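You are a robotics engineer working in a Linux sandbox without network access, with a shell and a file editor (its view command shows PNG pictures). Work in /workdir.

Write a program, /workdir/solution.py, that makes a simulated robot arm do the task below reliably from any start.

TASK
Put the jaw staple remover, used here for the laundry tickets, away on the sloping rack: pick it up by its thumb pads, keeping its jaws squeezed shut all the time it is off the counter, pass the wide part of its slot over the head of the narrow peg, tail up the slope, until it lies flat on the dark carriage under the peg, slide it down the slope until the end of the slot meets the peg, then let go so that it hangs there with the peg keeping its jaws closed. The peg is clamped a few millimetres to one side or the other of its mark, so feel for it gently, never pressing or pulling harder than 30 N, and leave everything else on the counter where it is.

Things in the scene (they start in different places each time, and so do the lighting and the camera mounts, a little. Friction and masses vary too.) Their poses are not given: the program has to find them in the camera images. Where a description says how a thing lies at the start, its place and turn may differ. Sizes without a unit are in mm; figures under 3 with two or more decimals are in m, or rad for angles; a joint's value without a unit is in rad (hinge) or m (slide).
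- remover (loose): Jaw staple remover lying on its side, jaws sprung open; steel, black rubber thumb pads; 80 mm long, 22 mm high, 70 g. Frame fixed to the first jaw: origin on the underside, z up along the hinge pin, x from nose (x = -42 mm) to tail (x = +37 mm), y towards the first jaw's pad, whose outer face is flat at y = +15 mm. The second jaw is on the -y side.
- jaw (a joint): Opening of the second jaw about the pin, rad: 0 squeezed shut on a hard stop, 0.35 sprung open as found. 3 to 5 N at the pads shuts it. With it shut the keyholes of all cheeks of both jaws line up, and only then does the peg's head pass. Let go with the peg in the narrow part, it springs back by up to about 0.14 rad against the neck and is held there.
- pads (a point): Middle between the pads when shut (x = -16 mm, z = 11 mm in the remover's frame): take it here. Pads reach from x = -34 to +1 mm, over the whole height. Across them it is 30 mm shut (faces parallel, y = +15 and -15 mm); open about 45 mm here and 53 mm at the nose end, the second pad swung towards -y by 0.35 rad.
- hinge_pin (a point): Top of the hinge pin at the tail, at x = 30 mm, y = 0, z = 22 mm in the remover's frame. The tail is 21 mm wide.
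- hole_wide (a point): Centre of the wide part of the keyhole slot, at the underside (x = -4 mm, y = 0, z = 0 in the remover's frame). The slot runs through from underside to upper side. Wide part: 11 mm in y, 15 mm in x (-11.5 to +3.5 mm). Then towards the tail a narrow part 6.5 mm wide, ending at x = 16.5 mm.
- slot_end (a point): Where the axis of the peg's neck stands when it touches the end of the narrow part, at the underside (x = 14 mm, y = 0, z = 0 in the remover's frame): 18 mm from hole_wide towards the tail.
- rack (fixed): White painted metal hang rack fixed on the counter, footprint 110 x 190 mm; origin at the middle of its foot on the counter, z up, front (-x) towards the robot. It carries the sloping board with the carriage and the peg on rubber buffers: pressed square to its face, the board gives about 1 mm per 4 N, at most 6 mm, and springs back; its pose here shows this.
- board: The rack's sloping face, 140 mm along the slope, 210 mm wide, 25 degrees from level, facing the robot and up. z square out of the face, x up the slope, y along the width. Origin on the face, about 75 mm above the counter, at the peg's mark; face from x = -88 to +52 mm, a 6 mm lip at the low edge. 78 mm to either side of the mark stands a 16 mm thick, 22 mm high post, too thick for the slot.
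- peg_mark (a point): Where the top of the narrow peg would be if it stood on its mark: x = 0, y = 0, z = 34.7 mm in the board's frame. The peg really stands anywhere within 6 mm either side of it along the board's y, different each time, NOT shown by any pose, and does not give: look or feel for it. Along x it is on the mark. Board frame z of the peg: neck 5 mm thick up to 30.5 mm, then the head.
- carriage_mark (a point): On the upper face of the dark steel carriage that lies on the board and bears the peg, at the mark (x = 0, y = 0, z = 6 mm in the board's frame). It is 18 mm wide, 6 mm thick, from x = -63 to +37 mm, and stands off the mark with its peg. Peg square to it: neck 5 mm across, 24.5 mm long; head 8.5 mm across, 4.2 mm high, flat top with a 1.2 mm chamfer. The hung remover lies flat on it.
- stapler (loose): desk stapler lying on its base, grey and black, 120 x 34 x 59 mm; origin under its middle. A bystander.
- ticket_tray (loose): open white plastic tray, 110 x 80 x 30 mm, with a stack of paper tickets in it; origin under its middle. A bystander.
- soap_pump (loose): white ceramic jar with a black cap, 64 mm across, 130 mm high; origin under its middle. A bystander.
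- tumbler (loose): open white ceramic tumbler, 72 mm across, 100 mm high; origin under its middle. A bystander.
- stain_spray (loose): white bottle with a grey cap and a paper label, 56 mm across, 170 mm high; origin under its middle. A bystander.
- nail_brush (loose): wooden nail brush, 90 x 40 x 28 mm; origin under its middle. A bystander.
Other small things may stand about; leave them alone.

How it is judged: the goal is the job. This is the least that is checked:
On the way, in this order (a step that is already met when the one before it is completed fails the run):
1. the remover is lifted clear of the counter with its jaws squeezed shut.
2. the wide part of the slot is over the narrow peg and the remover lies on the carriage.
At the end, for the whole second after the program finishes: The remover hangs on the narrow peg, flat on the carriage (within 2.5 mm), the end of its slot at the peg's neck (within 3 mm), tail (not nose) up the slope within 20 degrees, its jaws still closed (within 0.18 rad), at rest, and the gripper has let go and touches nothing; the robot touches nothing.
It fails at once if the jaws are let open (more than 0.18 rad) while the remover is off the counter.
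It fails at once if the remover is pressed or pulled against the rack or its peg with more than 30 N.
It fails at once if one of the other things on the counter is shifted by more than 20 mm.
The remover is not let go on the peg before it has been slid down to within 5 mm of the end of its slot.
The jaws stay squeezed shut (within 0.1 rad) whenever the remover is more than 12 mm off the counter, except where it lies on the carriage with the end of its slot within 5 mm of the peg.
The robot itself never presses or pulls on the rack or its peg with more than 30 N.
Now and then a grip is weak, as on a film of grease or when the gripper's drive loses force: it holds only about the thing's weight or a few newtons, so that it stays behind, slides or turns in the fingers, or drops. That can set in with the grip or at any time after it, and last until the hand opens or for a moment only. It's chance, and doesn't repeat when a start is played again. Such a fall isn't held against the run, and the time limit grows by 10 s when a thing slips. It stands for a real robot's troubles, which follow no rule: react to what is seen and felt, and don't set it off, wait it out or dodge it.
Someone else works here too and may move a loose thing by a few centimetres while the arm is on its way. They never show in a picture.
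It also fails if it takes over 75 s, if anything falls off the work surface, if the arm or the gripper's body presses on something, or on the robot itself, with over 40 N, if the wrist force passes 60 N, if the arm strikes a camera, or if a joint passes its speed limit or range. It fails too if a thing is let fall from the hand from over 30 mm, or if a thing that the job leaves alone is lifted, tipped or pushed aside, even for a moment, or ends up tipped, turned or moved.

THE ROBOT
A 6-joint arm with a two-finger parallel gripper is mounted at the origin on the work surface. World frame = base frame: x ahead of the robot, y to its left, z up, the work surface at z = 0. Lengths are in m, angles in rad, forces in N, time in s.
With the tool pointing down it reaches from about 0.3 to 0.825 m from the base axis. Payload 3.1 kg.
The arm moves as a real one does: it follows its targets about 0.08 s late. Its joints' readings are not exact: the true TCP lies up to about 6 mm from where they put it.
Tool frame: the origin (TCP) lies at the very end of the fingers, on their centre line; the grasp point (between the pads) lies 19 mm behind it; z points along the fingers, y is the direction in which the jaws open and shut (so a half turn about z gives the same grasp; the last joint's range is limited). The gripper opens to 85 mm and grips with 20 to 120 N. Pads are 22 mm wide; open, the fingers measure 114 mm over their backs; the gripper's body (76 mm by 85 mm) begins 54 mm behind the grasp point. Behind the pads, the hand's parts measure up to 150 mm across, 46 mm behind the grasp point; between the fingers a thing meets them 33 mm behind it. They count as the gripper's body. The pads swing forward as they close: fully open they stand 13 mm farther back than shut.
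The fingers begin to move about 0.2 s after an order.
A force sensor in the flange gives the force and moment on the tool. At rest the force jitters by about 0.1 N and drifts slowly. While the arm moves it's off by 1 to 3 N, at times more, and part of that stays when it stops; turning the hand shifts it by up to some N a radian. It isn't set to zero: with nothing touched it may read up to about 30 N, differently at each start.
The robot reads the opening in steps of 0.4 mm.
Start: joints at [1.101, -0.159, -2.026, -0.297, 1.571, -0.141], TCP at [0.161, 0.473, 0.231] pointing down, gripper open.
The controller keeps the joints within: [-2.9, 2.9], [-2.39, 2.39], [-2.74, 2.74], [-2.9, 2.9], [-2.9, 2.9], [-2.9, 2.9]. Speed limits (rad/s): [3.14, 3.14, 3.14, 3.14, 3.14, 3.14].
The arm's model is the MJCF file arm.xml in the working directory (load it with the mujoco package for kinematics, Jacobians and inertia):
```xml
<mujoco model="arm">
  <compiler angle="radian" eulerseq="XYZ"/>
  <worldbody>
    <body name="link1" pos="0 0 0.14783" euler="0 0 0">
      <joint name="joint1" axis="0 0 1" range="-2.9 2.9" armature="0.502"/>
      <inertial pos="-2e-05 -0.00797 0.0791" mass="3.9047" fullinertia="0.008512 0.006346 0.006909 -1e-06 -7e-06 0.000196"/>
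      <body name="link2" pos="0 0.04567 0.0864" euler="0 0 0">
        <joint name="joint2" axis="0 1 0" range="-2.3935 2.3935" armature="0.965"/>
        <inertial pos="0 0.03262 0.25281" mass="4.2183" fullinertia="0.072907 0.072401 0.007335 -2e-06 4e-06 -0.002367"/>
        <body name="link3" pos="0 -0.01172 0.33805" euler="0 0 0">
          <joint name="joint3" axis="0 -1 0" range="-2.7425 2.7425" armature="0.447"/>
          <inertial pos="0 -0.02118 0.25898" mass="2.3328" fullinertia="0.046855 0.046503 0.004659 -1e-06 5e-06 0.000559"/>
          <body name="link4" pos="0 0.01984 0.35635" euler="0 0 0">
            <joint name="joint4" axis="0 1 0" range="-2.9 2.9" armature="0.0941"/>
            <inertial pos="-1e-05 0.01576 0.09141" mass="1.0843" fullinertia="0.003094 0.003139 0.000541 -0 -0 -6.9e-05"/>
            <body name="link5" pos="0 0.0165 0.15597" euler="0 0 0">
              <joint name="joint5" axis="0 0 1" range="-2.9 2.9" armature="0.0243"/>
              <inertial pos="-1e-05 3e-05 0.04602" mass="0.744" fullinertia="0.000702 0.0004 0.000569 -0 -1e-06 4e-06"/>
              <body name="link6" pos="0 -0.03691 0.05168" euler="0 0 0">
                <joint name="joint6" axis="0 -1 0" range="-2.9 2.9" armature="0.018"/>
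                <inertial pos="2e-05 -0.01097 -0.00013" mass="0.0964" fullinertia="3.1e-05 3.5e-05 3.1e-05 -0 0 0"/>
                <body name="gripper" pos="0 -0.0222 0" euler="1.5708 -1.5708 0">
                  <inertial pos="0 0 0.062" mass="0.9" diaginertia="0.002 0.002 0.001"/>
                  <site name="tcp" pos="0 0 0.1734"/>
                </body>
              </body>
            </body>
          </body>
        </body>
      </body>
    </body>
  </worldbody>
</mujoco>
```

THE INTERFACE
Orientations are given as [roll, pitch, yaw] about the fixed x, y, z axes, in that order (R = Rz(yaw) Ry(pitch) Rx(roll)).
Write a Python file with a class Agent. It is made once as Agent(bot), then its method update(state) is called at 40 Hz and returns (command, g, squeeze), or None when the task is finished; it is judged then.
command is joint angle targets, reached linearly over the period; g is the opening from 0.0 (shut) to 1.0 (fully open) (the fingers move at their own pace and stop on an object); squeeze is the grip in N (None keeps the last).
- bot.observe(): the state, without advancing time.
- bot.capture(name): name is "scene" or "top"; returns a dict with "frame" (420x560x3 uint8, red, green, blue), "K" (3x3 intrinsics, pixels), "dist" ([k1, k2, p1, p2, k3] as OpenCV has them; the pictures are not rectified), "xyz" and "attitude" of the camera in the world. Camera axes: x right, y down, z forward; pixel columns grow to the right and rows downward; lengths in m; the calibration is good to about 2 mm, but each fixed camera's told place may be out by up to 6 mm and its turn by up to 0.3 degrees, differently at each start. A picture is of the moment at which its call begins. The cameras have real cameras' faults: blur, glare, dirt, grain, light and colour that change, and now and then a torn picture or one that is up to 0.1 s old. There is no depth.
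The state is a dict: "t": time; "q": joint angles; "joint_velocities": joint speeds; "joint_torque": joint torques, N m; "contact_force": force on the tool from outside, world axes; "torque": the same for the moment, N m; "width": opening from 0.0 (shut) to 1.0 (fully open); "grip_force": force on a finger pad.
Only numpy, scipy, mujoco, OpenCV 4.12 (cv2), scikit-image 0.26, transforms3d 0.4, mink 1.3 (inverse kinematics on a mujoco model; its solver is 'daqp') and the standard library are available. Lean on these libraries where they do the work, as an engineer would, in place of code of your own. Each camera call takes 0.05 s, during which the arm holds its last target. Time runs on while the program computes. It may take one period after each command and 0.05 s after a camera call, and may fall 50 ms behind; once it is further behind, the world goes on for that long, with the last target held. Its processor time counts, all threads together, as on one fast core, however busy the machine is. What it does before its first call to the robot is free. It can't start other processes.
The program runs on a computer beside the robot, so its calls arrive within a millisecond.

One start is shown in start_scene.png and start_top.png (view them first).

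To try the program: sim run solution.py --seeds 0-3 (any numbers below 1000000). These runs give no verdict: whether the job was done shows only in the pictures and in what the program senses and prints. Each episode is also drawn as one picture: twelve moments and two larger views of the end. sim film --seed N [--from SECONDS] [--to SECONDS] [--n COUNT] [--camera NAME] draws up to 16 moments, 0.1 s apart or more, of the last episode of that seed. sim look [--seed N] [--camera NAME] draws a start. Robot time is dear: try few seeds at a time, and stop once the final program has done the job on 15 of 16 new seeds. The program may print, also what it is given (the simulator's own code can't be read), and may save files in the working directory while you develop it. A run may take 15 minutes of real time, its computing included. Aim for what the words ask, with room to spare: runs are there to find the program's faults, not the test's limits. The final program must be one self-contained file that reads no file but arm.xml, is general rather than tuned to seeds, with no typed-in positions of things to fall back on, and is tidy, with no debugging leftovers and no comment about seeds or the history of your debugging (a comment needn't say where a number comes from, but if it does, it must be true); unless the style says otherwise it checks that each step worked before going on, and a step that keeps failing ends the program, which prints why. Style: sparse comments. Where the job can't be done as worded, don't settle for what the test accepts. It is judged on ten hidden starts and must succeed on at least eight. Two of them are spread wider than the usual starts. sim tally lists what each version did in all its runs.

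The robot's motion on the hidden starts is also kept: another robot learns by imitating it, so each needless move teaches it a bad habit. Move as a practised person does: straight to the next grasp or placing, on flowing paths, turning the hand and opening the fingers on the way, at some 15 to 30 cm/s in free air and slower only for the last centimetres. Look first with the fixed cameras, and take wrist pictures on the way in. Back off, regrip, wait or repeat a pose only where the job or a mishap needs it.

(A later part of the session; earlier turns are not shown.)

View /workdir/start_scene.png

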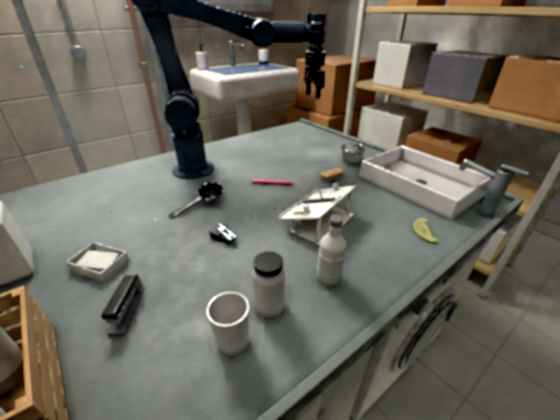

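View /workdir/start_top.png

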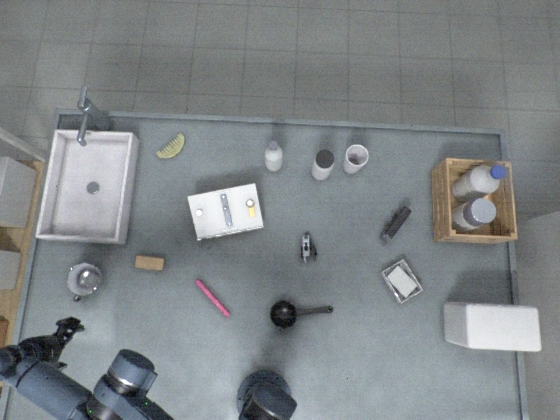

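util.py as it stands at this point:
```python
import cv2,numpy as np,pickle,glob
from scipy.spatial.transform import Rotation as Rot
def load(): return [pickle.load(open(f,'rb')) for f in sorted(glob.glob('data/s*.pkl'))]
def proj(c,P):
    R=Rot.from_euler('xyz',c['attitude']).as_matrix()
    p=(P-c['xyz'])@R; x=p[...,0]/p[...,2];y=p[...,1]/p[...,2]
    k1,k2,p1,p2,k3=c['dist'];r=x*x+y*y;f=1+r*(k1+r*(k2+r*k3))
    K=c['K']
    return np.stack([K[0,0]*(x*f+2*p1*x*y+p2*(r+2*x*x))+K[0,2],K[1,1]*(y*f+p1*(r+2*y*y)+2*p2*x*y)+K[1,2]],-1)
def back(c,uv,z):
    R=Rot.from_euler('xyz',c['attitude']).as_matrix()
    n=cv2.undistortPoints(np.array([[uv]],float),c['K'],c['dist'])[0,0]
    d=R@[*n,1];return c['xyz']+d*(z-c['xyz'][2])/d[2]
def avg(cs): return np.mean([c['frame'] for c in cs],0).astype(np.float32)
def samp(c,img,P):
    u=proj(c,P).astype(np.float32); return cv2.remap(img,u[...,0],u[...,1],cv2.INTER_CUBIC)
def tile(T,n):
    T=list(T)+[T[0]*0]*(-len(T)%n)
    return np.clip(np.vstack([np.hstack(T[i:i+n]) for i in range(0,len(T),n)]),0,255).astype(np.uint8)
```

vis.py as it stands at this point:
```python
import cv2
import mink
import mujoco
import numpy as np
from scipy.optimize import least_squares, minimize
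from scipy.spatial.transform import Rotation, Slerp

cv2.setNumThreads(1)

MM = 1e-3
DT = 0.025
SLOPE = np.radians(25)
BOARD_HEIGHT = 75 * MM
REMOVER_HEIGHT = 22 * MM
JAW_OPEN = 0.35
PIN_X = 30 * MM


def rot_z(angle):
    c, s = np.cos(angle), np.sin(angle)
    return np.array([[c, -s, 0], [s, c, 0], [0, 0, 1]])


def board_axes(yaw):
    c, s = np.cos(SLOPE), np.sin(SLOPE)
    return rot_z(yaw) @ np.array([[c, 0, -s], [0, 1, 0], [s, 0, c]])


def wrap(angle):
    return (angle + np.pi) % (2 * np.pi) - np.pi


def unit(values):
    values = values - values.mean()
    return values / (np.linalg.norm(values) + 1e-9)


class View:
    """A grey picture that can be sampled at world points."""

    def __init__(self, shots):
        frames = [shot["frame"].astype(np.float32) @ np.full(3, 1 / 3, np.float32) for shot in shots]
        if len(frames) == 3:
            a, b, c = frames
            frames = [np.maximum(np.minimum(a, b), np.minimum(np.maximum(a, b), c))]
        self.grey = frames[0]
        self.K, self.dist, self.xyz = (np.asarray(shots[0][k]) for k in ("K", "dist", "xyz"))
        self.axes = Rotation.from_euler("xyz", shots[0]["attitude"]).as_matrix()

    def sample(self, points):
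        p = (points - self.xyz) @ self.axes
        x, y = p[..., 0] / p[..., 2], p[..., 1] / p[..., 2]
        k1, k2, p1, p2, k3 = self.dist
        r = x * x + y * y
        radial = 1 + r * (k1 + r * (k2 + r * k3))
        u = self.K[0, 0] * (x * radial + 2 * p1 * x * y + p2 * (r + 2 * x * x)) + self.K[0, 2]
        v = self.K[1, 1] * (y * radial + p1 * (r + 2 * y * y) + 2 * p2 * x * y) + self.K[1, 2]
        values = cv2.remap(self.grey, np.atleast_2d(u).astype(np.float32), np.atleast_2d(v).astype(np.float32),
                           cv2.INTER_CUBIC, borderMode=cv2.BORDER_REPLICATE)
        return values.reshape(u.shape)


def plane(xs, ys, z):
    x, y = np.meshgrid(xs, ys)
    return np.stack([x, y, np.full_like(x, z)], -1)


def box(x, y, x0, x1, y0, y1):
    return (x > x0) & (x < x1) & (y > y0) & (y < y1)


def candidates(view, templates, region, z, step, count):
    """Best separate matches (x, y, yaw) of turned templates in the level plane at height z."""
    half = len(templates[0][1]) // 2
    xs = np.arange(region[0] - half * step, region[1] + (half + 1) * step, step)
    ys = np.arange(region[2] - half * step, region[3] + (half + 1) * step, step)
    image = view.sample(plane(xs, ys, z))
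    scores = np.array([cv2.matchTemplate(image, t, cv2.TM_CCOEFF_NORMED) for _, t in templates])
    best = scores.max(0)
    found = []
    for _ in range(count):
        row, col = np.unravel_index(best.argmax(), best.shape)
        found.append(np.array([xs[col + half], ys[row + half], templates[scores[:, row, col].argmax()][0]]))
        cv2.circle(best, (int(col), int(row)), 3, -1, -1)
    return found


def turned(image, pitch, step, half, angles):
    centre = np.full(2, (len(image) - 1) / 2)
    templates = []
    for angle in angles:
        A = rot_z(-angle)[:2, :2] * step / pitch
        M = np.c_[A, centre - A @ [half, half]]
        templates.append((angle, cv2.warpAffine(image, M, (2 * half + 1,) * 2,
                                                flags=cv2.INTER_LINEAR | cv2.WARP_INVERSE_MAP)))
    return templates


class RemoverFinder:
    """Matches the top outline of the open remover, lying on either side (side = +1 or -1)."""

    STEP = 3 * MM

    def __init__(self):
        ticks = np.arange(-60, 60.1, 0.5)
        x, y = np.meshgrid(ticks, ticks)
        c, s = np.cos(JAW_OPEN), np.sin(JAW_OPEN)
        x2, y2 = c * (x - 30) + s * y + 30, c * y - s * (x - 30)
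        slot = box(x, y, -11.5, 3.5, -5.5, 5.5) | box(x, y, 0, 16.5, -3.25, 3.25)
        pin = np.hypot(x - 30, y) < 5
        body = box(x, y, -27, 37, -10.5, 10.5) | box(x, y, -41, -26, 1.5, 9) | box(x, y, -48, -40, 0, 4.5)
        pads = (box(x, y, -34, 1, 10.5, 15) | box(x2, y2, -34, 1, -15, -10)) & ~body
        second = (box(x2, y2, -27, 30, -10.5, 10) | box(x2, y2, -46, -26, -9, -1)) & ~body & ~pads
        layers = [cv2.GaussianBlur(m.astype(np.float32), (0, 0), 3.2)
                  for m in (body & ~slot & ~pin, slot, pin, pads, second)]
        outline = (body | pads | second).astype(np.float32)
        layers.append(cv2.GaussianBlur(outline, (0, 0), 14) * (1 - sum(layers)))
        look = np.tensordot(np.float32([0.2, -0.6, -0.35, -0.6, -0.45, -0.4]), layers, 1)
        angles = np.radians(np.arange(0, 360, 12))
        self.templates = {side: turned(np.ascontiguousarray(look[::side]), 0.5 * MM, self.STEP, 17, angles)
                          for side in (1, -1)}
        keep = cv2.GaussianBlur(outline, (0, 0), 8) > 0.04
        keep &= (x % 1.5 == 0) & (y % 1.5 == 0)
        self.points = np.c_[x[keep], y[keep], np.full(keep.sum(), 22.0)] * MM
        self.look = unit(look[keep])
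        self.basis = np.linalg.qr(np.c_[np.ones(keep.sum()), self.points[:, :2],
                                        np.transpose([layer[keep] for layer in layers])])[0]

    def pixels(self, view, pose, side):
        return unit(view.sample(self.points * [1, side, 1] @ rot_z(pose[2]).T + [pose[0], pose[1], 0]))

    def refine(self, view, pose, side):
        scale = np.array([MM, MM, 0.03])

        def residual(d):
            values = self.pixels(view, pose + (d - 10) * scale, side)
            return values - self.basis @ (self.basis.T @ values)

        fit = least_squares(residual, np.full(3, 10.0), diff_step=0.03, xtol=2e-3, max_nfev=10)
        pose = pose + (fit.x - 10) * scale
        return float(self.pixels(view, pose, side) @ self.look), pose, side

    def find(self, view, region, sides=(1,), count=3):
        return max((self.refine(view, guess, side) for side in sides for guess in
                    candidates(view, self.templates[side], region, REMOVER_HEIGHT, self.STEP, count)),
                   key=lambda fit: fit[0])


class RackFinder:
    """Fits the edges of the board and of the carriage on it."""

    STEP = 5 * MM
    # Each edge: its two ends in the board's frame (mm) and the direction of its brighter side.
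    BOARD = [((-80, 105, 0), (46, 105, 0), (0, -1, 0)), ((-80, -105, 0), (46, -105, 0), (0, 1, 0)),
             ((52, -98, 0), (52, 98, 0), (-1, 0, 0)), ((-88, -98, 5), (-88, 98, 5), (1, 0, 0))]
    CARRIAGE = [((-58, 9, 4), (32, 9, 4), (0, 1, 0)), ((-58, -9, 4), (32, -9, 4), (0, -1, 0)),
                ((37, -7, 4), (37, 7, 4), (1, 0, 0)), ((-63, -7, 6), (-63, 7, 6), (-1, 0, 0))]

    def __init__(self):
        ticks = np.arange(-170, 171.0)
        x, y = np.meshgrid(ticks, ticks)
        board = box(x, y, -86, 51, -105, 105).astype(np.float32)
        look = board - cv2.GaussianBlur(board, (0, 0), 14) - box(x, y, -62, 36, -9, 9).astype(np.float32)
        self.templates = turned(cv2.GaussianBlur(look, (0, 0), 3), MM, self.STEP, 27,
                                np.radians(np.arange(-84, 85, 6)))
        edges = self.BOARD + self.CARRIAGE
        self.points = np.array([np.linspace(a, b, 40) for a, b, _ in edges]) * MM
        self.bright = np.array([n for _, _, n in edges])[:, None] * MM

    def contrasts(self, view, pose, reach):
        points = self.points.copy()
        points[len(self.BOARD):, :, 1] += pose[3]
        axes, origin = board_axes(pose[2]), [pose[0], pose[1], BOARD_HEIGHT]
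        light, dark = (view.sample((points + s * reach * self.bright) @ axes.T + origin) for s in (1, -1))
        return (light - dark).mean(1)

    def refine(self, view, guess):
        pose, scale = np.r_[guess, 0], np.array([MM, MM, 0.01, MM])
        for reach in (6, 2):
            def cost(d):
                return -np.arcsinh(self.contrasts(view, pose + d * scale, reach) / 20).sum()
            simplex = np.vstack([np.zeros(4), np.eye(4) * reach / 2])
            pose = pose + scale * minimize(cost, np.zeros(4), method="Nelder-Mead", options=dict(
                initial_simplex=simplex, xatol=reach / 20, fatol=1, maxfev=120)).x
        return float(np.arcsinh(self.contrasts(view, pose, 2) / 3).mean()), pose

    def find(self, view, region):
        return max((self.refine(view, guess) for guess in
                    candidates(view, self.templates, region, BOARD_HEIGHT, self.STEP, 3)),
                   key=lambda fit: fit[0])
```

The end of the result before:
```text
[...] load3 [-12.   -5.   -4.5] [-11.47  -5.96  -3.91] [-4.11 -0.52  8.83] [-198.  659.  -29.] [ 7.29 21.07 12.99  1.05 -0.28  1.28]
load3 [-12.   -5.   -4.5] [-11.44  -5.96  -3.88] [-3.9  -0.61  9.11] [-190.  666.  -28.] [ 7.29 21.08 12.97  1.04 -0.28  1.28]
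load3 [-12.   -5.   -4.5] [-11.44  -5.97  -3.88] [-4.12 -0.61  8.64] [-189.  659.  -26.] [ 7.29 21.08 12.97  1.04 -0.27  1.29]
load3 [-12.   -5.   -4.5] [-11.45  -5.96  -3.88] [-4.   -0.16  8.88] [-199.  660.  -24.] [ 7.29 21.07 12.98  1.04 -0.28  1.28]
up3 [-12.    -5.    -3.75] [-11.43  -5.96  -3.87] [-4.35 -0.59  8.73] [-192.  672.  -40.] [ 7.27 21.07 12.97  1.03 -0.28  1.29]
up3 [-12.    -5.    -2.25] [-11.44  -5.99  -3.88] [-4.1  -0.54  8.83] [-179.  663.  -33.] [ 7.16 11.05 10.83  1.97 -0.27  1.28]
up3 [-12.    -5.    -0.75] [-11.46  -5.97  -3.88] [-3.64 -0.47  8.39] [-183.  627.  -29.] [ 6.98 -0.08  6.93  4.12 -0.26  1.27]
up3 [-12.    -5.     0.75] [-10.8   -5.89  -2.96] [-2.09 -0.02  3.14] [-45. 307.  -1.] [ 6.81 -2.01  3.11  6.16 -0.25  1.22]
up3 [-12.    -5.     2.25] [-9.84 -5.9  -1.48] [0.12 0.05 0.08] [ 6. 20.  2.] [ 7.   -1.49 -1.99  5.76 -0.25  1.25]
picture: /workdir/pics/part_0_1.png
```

```bash
cd /workdir; python - <<'E'
v=open('vis.py').read()
body=v[v.index('def rot_z'):]
body=body.replace('''def wrap(angle):''','''def tool_axes(pose):
    """A pose is xyz, the yaw of the downward tool's x axis, and a rotation vector that then tilts it."""
    return Rotation.from_rotvec(pose[4:]).as_matrix() @ rot_z(pose[3]) @ np.diag([1.0, -1.0, -1.0])


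def heading(xyz):
    """Angle of the first joint with the tool over xyz; the last joint stands at heading - yaw."""
    return np.arctan2(xyz[..., 1], xyz[..., 0]) - np.arcsin(ARM_OFFSET / np.hypot(xyz[..., 0], xyz[..., 1]))


def around(xy, reach):
    return xy[0] - reach, xy[0] + reach, xy[1] - reach, xy[1] + reach


def beyond(values, limit):
    return values - np.clip(values, -limit, limit)


def wrap(angle):''')
head='''"""Hangs the staple remover on the rack's narrow peg: finds both by sight, and the peg's exact place by touch."""
from collections import deque

import cv2
import mink
import mujoco
import numpy as np
from scipy.interpolate import BPoly, interp1d
from scipy.ndimage import uniform_filter
from scipy.optimize import least_squares, minimize
from scipy.spatial.transform import Rotation

cv2.setNumThreads(1)

MM = 1e-3
DT = 0.025
UP = np.array([0.0, 0.0, 1.0])

WORKSPACE = (0.22, 0.82, -0.5, 0.5)
ARM_OFFSET = 33.4 * MM
WRIST_LIMIT = 2.86
SENSOR_LEVER = 0.2
FULL_OPENING = 85 * MM
SPEED, TURN_SPEED, ACCELERATION, BRAKING = 0.29, 1.9, 0.8, 0.45

SLOPE = np.radians(25)
BOARD_HEIGHT = 75 * MM
BOARD_STIFFNESS = 4 / MM
PEG_TOP = 34.7 * MM
PEG_LENGTH = 28.7 * MM

REMOVER_HEIGHT = 22 * MM
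JAW_OPEN = 0.35
PIN_X = 30 * MM
PIN_TO_GRASP = 42.5 * MM
GRASP_TO_HOLE = 12 * MM
SLOT_TRAVEL = 18 * MM

GRASP_HEIGHT = 5 * MM
TOUCH_ALLOWANCE = 3.5 * MM
SQUEEZE = 40.0
SHUT_WIDTH = (25.5 * MM, 31 * MM)
PRESS = 7.0
ATTEMPTS = 4


class Mishap(Exception):
    pass


'''
open('p1.py','w').write(head+body)
E
cat > p2.py <<'E'


def shift_between(before, old, after, new):
    """Where the thing seen at pose old in one view lies near pose new in a later one, and how well it matches."""
    step, half, height = 2.5 * MM, 19, 15 * MM
    ticks = np.arange(-half, half + 1) * step
    patches = [(new[2] + turn, before.sample(plane(ticks, ticks, height) @ rot_z(old[2] - new[2] - turn).T
                                             + [old[0], old[1], 0]))
               for turn in np.radians(np.arange(-32, 33, 8))]
    pose = candidates(after, patches, around(new, 0.05), height, step, 1)[0]
    seen = after.sample(plane(ticks, ticks, height) + [pose[0], pose[1], 0])
    return float(np.sum(unit(seen) * unit(dict(patches)[pose[2]]))), pose


class Arm:
    def __init__(self):
        model = mujoco.MjModel.from_xml_path("arm.xml")
        self.config = mink.Configuration(model)
        self.task = mink.FrameTask("tcp", "site", position_cost=1.0, orientation_cost=0.1)
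        self.limits = [mink.ConfigurationLimit(model, min_distance_from_limits=0.02)]

    def forward(self, q):
        self.config.update(np.asarray(q, float))
        tcp = self.config.get_transform_frame_to_world("tcp", "site")
        return tcp.translation().copy(), tcp.rotation().as_matrix()

    def inverse(self, q, pose):
        self.config.update(q)
        self.task.set_target(mink.SE3.from_rotation_and_translation(mink.SO3.from_matrix(tool_axes(pose)), pose[:3]))
        for _ in range(2):
            velocity = mink.solve_ik(self.config, [self.task], 1.0, "daqp", damping=1e-6, limits=self.limits)
            self.config.integrate_inplace(velocity, 1.0)
        return q + np.clip(self.config.q - q, -2.6 * DT, 2.6 * DT)


def plan(start, bends, end, turn_span=(0.0, 0.85), start_speed=0.0, end_speed=0.0):
    """Poses, one per period, along a Bezier curve; the hand turns within turn_span of its length."""
    xyz = BPoly(np.array([start[:3], *bends, end[:3]])[:, None], [0, 1])(np.linspace(0, 1, 300))
    length = np.r_[0, np.cumsum(np.linalg.norm(np.diff(xyz, axis=0), axis=1))]
    u = np.clip((length / length[-1] - turn_span[0]) / (turn_span[1] - turn_span[0]), 0, 1)
    first, last = (np.r_[pose[3] - heading(pose[:3]), pose[4:]] for pose in (start, end))
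    poses = np.c_[xyz, first + (u * u * (3 - 2 * u))[:, None] * (last - first)]
    steps = np.diff(poses, axis=0) * np.r_[1, 1, 1, np.full(4, SPEED / TURN_SPEED)]
    s = np.r_[0, np.cumsum(np.linalg.norm(steps, axis=1))]
    v = np.sqrt(np.minimum(start_speed ** 2 + 2 * ACCELERATION * s, end_speed ** 2 + 2 * BRAKING * (s[-1] - s)))
    v = np.minimum(v, SPEED)
    t = np.r_[0, np.cumsum(2 * np.diff(s) / (v[1:] + v[:-1]))]
    poses[:, 3] += heading(xyz)
    return interp1d(t, poses, axis=0)(np.linspace(0, t[-1], int(np.ceil(t[-1] / DT)) + 1)[1:])


class PegBelief:
    """Where the hand must stand on the board for the hole to be over the peg.

    A Kalman filter on (peg x, peg y, the hole's offset in the hand, sensor bias) reads the peg's place from
    the moment that friction on its head makes about the tool axis. Places already passed over are ruled out.
    """

    CELL = 0.5 * MM
    TO_HAND = np.array([[1.0, 0, -1, 0], [0, 1, 0, 0]])

    def __init__(self, turn, grasp_doubt):
        # The error between camera and arm shifts both the peg and, along its length, the remover in the hand.
        shared = np.array([[1, 0], [0, 1], [np.cos(turn), -np.sin(turn)], [0, 0]]) * 5 * MM
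        self.mean = np.zeros(4)
        self.cov = shared @ shared.T + np.diag(np.square([1.5 * MM, 1.5 * MM, grasp_doubt, 0.004]))
        ticks = np.arange(-44, 45) * self.CELL
        self.grid = np.stack(np.meshgrid(ticks, ticks, indexing="ij"), -1)
        self.untried = np.ones(self.grid.shape[:2])
        self.aim = None

    def measure(self, row, value, sigma):
        gain = self.cov @ row / (row @ self.cov @ row + sigma ** 2)
        self.mean += gain * (value - row @ self.mean)
        self.cov -= np.outer(gain, row @ self.cov)

    def rubbed(self, hand, force, twist):
        self.cov[3, 3] += 0.001 ** 2
        self.cov[:2, :2] += np.eye(2) * (0.1 * MM) ** 2
        known = (GRASP_TO_HOLE - hand[0]) * force[1] + hand[1] * force[0]
        self.measure(np.array([force[1], -force[0], 0, 1]), twist - known, 0.012)
        if force[2] > 3.5:
            self.untried[np.all(np.abs(self.grid - hand) < [2.8 * MM, 1.1 * MM], -1)] *= 0.55
        self.untried += 0.0005 * (1 - self.untried)

    def entered(self, hand):
        self.cov[:3, :3] += np.eye(3) * (3 * MM) ** 2
        for row, value, sigma in zip(self.TO_HAND, hand, (2 * MM, 1.2 * MM)):
            self.measure(row, value, sigma)
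        self.untried[:] = 1
        self.aim = None

    def goal(self, hand):
        error = self.grid - self.TO_HAND @ self.mean
        spread = self.TO_HAND @ self.cov @ self.TO_HAND.T + np.eye(2) * MM ** 2
        chance = (1 + np.sum(error @ np.linalg.inv(spread) * error, -1) / 6) ** -4
        worth = uniform_filter(chance * self.untried, (11, 5), mode="constant")
        worth /= np.linalg.norm(self.grid - hand, axis=-1) + 12 * MM
        best = np.unravel_index(worth.argmax(), worth.shape)
        if self.aim is None or worth[best] > 1.3 * worth[self.aim] or np.linalg.norm(self.grid[self.aim] - hand) < 0.5 * MM:
            self.aim = best
        return self.grid[self.aim]


class Agent:
    def __init__(self, bot):
        self.arm = Arm()
        self.remover_finder = RemoverFinder()
        self.rack_finder = RackFinder()
        self.warm_up()
        self.bot = bot
        self.wrenches = deque(maxlen=8)
        self.zero = np.zeros(6)
        self.opening = FULL_OPENING
        self.velocity = np.zeros(3)
        self.pose = self.q = None
        self.job = self.work()

    def warm_up(self):
        """First calls into the libraries are slow, so make them before the clock runs."""
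        view = View([dict(frame=np.random.default_rng(0).integers(0, 255, (99, 99, 3)), K=np.diag([99, 99, 1]),
                          dist=np.zeros(5), xyz=UP, attitude=[np.pi, 0, 0])])
        self.remover_finder.find(view, (0.3, 0.4, -0.4, -0.3))
        self.rack_finder.find(view, (0.3, 0.4, -0.4, -0.3))
        pose = np.array([0.5, 0, 0.2, 0, 0, 0, 0])
        self.arm.inverse(np.zeros(6), plan(pose, [], pose + 0.1)[0])

    def update(self, state):
        self.state = state
        self.tcp, axes = self.arm.forward(state["q"])
        self.wrenches.append(np.r_[state["contact_force"], state["torque"]])
        if self.pose is None:
            self.q = np.array(state["q"], float)
            yaw = np.arctan2(axes[1, 0], axes[0, 0])
            self.pose = np.r_[self.tcp, yaw, np.zeros(3)]
            self.pose[4:] = Rotation.from_matrix(axes @ tool_axes(self.pose).T).as_rotvec()
        before = self.pose[:3].copy()
        try:
            next(self.job)
        except StopIteration:
            return None
        except Mishap as why:
            print(f"Stopping: {why}.")
            return None
        self.velocity = (self.pose[:3] - before) / DT
        self.q = self.arm.inverse(self.q, self.pose)
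        return self.q, self.opening / FULL_OPENING, SQUEEZE

    def work(self):
        yield from self.survey()
        for attempt in range(ATTEMPTS):
            try:
                yield from self.reach()
                yield from self.grip()
                yield from self.carry()
                yield from self.thread()
                yield from self.slide()
                yield from self.let_go()
                print("The remover hangs on the peg.")
                return
            except Mishap as why:
                print(f"{self.state['t']:.1f} s: {why}.")
                yield from self.recover()
                if attempt + 1 < ATTEMPTS:
                    yield from self.find_again()
        raise Mishap(f"the remover was not hung in {ATTEMPTS} attempts")

    # Senses

    def look(self, camera, count=1):
        return View([self.bot.capture(camera) for _ in range(count)])

    def tare(self):
        self.zero = np.mean(self.wrenches, 0)

    def force(self):
        return self.wrenches[-1][:3] - self.zero[:3]

    def feel(self):
        """The hand's place, the force and the twist about the tool, on the board's axes."""
        force, moment = (self.wrenches[-1] - self.zero).reshape(2, 3) @ self.board
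        # The long lever makes the moments a finer measure of side forces than the force readings.
        force[:2] = np.array([-moment[1] - GRASP_TO_HOLE * force[2], moment[0]]) / SENSOR_LEVER
        return (self.tcp - self.touch_point) @ self.board, force, moment[2]

    def width(self):
        return self.state["width"] * FULL_OPENING

    def holding(self):
        return self.width() > 15 * MM and self.opening == 0 and self.state["grip_force"] > 1

    def check_grip(self):
        if not self.holding():
            raise Mishap("the remover slipped out of the fingers")
        if abs(self.width() - self.held_width) > 4 * MM:
            raise Mishap("the remover shifted in the fingers")

    # Moves

    def wait(self, seconds):
        for _ in range(round(seconds / DT)):
            yield

    def follow(self, path):
        for pose in path:
            self.pose = pose.copy()
            yield

    def push(self, velocity):
        self.pose[:3] += self.board @ velocity * DT

    def open_to(self, opening):
        self.opening = opening
        for _ in range(60):
            if self.width() > opening - 3 * MM:
                return
            yield
        raise Mishap("the fingers do not open")

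    # Steps

    def survey(self):
        for _ in range(4):
            top = self.look("top", 3)
            rack_score, rack = self.rack_finder.find(top, WORKSPACE)
            score, self.remover, self.side = self.remover_finder.find(top, WORKSPACE)
            if rack_score > 2.0 and score > 0.67:
                self.rack_yaw, self.board = rack[2], board_axes(rack[2])
                self.peg = np.array([rack[0], rack[1], BOARD_HEIGHT]) + self.board @ [0, rack[3], PEG_TOP]
                self.first_sight = self.look("scene"), self.remover
                self.stage = "free"
                return
            yield from self.wait(0.2)
        raise Mishap("the rack cannot be seen" if rack_score <= 2.0 else "the remover cannot be seen")

    def grasp_pose(self):
        """Grasp along the bisector of the open jaws, by the half turn that suits both picking and hanging."""
        x, y, yaw = self.remover
        axis = yaw + self.side * JAW_OPEN / 2
        xyz = np.array([x, y, GRASP_HEIGHT]) + PIN_X * rot_z(yaw)[:, 0] - PIN_TO_GRASP * rot_z(axis)[:, 0]
        now = heading(self.pose[:3]) - self.pose[3]
        options = []
        for flip in (0, np.pi):
            pick, hang = wrap(heading(xyz) - axis - flip), wrap(heading(self.peg) - self.rack_yaw - flip)
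            if abs(hang) < WRIST_LIMIT - 0.05:
                # Beyond the wrist's range the closing fingers turn the remover the rest of the way.
                for wanted in (pick, pick - np.copysign(2 * np.pi, pick)):
                    skew = beyond(wanted, WRIST_LIMIT)
                    if abs(skew) < 0.45:
                        wrist = wanted - skew
                        options.append((abs(wrist - now) + abs(hang - wrist) + 25 * abs(skew), wrist, hang, abs(skew)))
        _, wrist, hang, skew = min(options)
        self.hang_yaw, self.turn = heading(self.peg) - hang, self.rack_yaw - axis
        self.opening = min(FULL_OPENING, 76 * MM + 0.05 * skew)
        self.grasp_doubt = 1.5 * MM + 0.01 * skew
        return np.r_[xyz, heading(xyz) - wrist, np.zeros(3)]

    def path_to_grasp(self):
        start, end = self.pose[:3], self.grasp_pose()
        speed, height = np.linalg.norm(self.velocity), start[2] - end[2]
        if speed > 0.05:
            lead = self.velocity / speed * min(0.3 * np.linalg.norm(end[:3] - start), 0.25 * height)
            return deque(plan(self.pose, [start + lead, end[:3] + UP * 0.8 * height], end, (0, 0.65), speed))
        bend = np.r_[(start[:2] + end[:2]) / 2, start[2]]
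        return deque(plan(self.pose, [bend, end[:3] + UP * max(height, 0.12)], end, (0, 0.8)))

    def moved_to(self, pose, distance, angle):
        return np.linalg.norm((pose - self.remover)[:2]) > distance or abs(wrap(pose[2] - self.remover[2])) > angle

    def reach(self):
        """On the way in, look again from above just before the arm hides the remover, and last from the side."""
        path = self.path_to_grasp()
        look_from_above = np.linalg.norm((self.pose - path[-1])[:2]) > 0.2
        look_from_side = True
        while path:
            if look_from_above and np.linalg.norm((self.pose - path[-1])[:2]) < 0.15:
                look_from_above = False
                score, pose, _ = self.remover_finder.find(self.look("top"), around(self.remover, 0.06), (self.side,), 1)
                if score > 0.7 and self.moved_to(pose, 1.5 * MM, 0.05):
                    self.remover = pose
                    path = self.path_to_grasp()
            elif look_from_side and self.pose[2] < 0.075:
                look_from_side = False
                score, pose = shift_between(*self.first_sight, self.look("scene"), self.remover)
                if score > 0.7 and self.moved_to(pose, 7 * MM, 0.3):
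                    self.remover = pose
                    path = self.path_to_grasp()
                    self.grasp_doubt += 2 * MM
            self.pose = path.popleft().copy()
            if self.pose[2] > 0.05:
                self.tare()
            elif self.force()[2] > 12:
                self.pose[:3] = self.tcp + UP * MM
                raise Mishap("the fingers came down on something")
            yield

    def grip(self):
        self.opening = 0.0
        firm = 0
        for _ in range(80):
            # The pads swing forward as they close.
            self.pose[2] += max(0, self.force()[2] - 8) * 0.5 * MM * DT
            firm = firm + 1 if self.state["grip_force"] > 0.7 * SQUEEZE else 0
            if firm == 4:
                break
            yield
        self.held_width = self.width()
        if firm < 4 or not SHUT_WIDTH[0] < self.held_width < SHUT_WIDTH[1]:
            raise Mishap(f"no firm grip on the pads (width {self.held_width / MM:.0f} mm)")
        self.picked_at = np.r_[self.tcp, self.pose[3:]]
        self.touch_point = self.peg + self.board @ [-GRASP_TO_HOLE, 0, self.tcp[2] + TOUCH_ALLOWANCE]
        self.stage = "carrying"

    def carry(self):
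        normal = self.board[:, 2]
        end = np.r_[self.touch_point + normal * 14 * MM, self.hang_yaw, -SLOPE * self.board[:, 1]]
        for pose in plan(self.pose, [self.pose[:3] + UP * 0.17, end[:3] + normal * 0.08], end, (0.12, 0.92), end_speed=0.02):
            self.check_grip()
            self.pose = pose.copy()
            yield

    def thread(self):
        """Press lightly on the peg's head, slide to where it is felt to be, and sink over it onto the carriage."""
        belief = PegBelief(self.turn, self.grasp_doubt)
        self.stage = "at the rack"
        top = level = entry = None
        glide = np.zeros(2)
        seated = 0
        for tick in range(round(12 / DT)):
            self.check_grip()
            hand, force, twist = self.feel()
            if tick < 11:
                self.tare()
                self.push(-UP * 20 * MM)
                yield
                continue
            surface = hand[2] + max(force[2], 0) / BOARD_STIFFNESS
            floor = (top or 0.0) - PEG_LENGTH
            touching = force[2] > 2.5
            on_floor = surface < floor + (3.5 if top else 5.5) * MM
            if entry is None and not touching and surface < (top - 2 * MM if top else -6 * MM):
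                entry = hand[:2]
            wanted = np.zeros(2)
            if touching and not on_floor:
                if top is None and entry is None:
                    top = level = surface
                if entry is not None and (level is None or surface < level - 2 * MM):
                    level = surface
                    belief.entered(entry)
                belief.rubbed(hand[:2], force, twist)
                if force[2] > 4:
                    way = belief.goal(hand[:2]) - hand[:2]
                    wanted = way / max(np.linalg.norm(way), 0.5 * MM) * (12 if entry is None else 6) * MM
            seated = seated + 1 if touching and on_floor else 0
            if seated == 3:
                self.seat = hand
                return
            if surface < floor - 8 * MM:
                raise Mishap("the carriage was not felt where it should be")
            glide += 0.5 * (wanted - glide)
            give = np.clip(beyond(force[:2], 0.7 + 0.8 * max(force[2], 0) * touching) * 2.5 * MM, -0.02, 0.02)
            if entry is None or touching:
                sink = np.clip((PRESS - force[2]) * 1.8 * MM, -0.015, 0.015)
            else:
                sink = np.clip((surface - floor) * 4, 0.012, 0.035)
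            self.push(np.r_[glide + give, -sink])
            yield
        raise Mishap("the hole was not found")

    def slide(self):
        """Down the slope, lightly on the carriage and giving way sideways, until the slot's end stops it."""
        self.stage = "on the peg"
        stopped = 0
        for tick in range(round(5 / DT)):
            self.check_grip()
            hand, force, _ = self.feel()
            travel = self.seat[0] - hand[0]
            drag = force[0] - 0.5 * max(force[2], 0)
            stopped = stopped + 1 if drag > 4 and travel > SLOT_TRAVEL - 6 * MM else 0
            if stopped == 3:
                return
            if travel > SLOT_TRAVEL + 8 * MM:
                raise Mishap("the end of the slot was not felt")
            speed = (22 if travel < 10 * MM else 9) * MM * np.clip((6 - drag) / 4, -0.5, 1)
            side = beyond(force[1], 0.6) * 2.5 * MM
            if drag > 4 and not stopped:
                side += 4 * MM * np.cos(tick * DT * 4)
            self.push(np.array([-speed, np.clip(side, -0.012, 0.012), np.clip((force[2] - 3) * 1.5 * MM, -0.008, 0.01)]))
            yield
        raise Mishap("the remover does not slide down the slot")

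    def let_go(self):
        self.stage = "free"
        self.pose[:3] = self.tcp + self.board[:, 0] * 0.4 * MM
        yield from self.open_to(56 * MM)
        yield from self.step_aside(self.board[:, 2])

    def step_aside(self, outward):
        """Out along the fingers, then round to the left where the arm no longer hides the place it left."""
        start = self.pose[:3]
        aside = rot_z(0.26) @ (start + outward * 0.1)
        aside[2] = max(aside[2], 0.17)
        end = np.r_[aside, self.pose[3] - heading(start) + heading(aside), self.pose[4:]]
        yield from self.follow(plan(self.pose, [start + outward * 0.08, np.r_[(start + outward * 0.1)[:2], aside[2]]], end, (0.3, 1)))

    def recover(self):
        raise Mishap("no recovery")
        yield

    def find_again(self):
        yield
E
cat > dev.py <<'E'

import pickle,time,inspect
_A=Agent
class _Bot:
    def __init__(s,b,o): s.b=b;s.o=o
    def capture(s,n):
        c=s.b.capture(n);s.o.pics.append((s.o.state['t'],n,c,s.o.tcp.copy()));return c
_sb=shift_between
def shift_between(*a):
    r=_sb(*a);print('  side %.2f'%r[0],((r[1]-a[3])*[1e3,1e3,57]).round(1));return r
_f=RemoverFinder.find
def _find(s,*a,**k):
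    r=_f(s,*a,**k)
    if r[0]>.45:print('  top %.2f'%r[0],(r[1]*[1e3,1e3,57.3]).round(1),r[2])
    return r
RemoverFinder.find=_find
class Agent(_A):
    def __init__(s,bot):
        s.pics=[];s.log=[];s.last=None;s.marks=[];super().__init__(_Bot(bot,s))
    def update(s,st):
        r=super().update(st);g=s.job;names=[];loc={}
        while g is not None and g.gi_frame is not None:
            names.append(g.gi_code.co_name)
            if len(names)==2: loc=dict(g.gi_frame.f_locals)
            g=g.gi_yieldfrom
        tag=names[1] if len(names)>1 else 'end'
        fe=s.feel() if hasattr(s,'touch_point') else None
        b=loc.get('belief')
        s.log.append(dict(tag=tag,st=st,pose=s.pose.copy(),tcp=s.tcp,feel=fe,cmd=(s.pose[:3]-s.touch_point)@s.board if fe else None,top=loc.get('top'),mean=b.mean.copy() if b else None,aim=b.grid[b.aim] if b and b.aim else None))
        if tag!=s.last:
            s.marks.append(f"{tag}@{st['t']:.1f}")
            if s.last=='grip':print('  width %.1f z %.1f turn %.0f'%(s.width()*1e3,s.tcp[2]*1e3,np.degrees(wrap(s.turn))))
            if s.last=='thread':
                l=s.log[-2];print('  top',l['top'] and round(l['top']*1e3,1),'seat',(fe[0]*1e3).round(1),'kf',(l['mean']*1e3).round(1))
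            if s.last=='slide':print('  end',(fe[0]*1e3).round(1),fe[1].round(1))
            s.last=tag
        if r is None:
            print(' ',*s.marks)
            s.bot.capture('top');s.bot.capture('scene')
            name=f'data/r{time.time_ns()//10**6%10**8}.pkl';print(' ',name)
            pickle.dump(dict(log=s.log,pics=s.pics,peg=getattr(s,'peg',0),board=getattr(s,'board',0)),open(name,'wb'))
        return r
E
cat > a3.py <<'E'
from util import *
import sys
np.set_printoptions(precision=1,suppress=True,linewidth=200,floatmode='fixed',sign=' ')
d=pickle.load(open(sys.argv[1],'rb'));tags=sys.argv[2].split(',');step=int(sys.argv[3])
for l in [l for l in d['log'] if l['tag'] in tags][::step]:
    fe=l['feel'];s=l['st']
    if fe is None: print(f"{s['t']:.2f}",l['tag'],l['tcp']*1e3,s['contact_force'],f"{s['width']*85:.1f} {s['grip_force']:.0f}");continue
    print(f"{s['t']:.2f}",l['tag'][:3],'c',l['cmd']*1e3,'p',fe[0]*1e3,'f',fe[1],f"{fe[2]*1e3:4.0f} w{s['width']*85:.1f} {s['grip_force']:.0f}",'' if l['mean'] is None else l['mean']*1e3,'' if l['aim'] is None else l['aim']*1e3)
E
cat p1.py p2.py > solution.py; cat solution.py dev.py > d.py; sim run d.py --seeds 0-3
```

```text
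seed 0: ran (13.12 s, 0.17 s of it while the program computed)
  peaks (forces smoothed over 0.04 s; joint_speed as a share of its limit): {'wrist_N': 12.32, 'joint_speed': 0.33}
  printed:
      top 0.92 [ 464.8 -107.2  345.4] 1
      top 0.92 [ 464.9 -107.3  345.1] 1
      side 0.99 [0. 0. 0.]
      width 27.4 z 6.3 turn 14
      top None seat [  0.3  -0.2 -30.2] kf [0. 0. 0. 0.]
      end [-20.4  -0.4 -29.8] [8.  0.1 2.3]
    The remover hangs on the peg.
      reach@0.0 grip@3.6 carry@4.2 thread@6.1 slide@8.7 let_go@10.0 end@11.7
      data/r22855357.pkl
seed 1: ran (5.93 s, 0.16 s of it while the program computed)
  peaks (forces smoothed over 0.04 s; joint_speed as a share of its limit): {'wrist_N': 28.83, 'joint_speed': 0.32}
  printed:
      top 0.85 [ 493.8 -157.3   32.8] 1
      top 0.87 [ 493.7 -157.5   32.7] 1
      side 0.94 [0. 0. 0.]
    4.5 s: no firm grip on the pads (width 24 mm).
    Stopping: no recovery.
      width 24.0 z 13.1 turn -23
      reach@0.0 grip@3.9 end@4.5
      data/r22846370.pkl
seed 2: ran (14.69 s, 0.12 s of it while the program computed)
  peaks (forces smoothed over 0.04 s; joint_speed as a share of its limit): {'wrist_N': 10.17, 'joint_speed': 0.29}; upsets: ['remover was moved 19 mm at 2.4 s']
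  printed:
      top 0.83 [559.8  22.8 292.9] 1
      top 0.83 [559.7  23.1 293. ] 1
      side 0.96 [ 17.5 -10.    0. ]
      width 27.8 z 7.1 turn 68
      top 0.4 seat [ -4.8  -0.4 -28.9] kf [-7.6 -1.7 -5.4 -7.6]
      end [-23.5   0.8 -28.9] [8.4 1.4 3.3]
    The remover hangs on the peg.
      reach@0.0 grip@3.5 carry@4.1 thread@5.9 slide@8.9 let_go@11.6 end@13.3
      data/r22861582.pkl
seed 3: ran (19.12 s, 0.33 s of it while the program computed)
  peaks (forces smoothed over 0.04 s; joint_speed as a share of its limit): {'wrist_N': 14.49, 'joint_speed': 0.35}; upsets: ['remover was moved 25 mm at 2.3 s']
  printed:
      top 0.86 [502.1 -76.1  23.5] 1
      top 0.85 [489.5 -54.5  23. ] 1
      side 0.98 [0. 0. 0.]
      width 27.4 z 6.3 turn -28
      top -2.5 seat [ -0.3   4.3 -31.8] kf [-5.4  2.3 -4.  -0.8]
      end [-23.    2.5 -30.8] [6.4 0.1 0.6]
    The remover hangs on the peg.
      reach@0.0 grip@3.8 carry@4.4 thread@6.2 slide@14.4 let_go@16.1 end@17.7
      data/r22870560.pkl
seed 0 drawn, picture: /workdir/pics/film_31_0.png
seed 1 drawn, picture: /workdir/pics/film_31_1.png
seed 2 drawn, picture: /workdir/pics/film_31_2.png
seed 3 drawn, picture: /workdir/pics/film_31_3.png
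4 run
```

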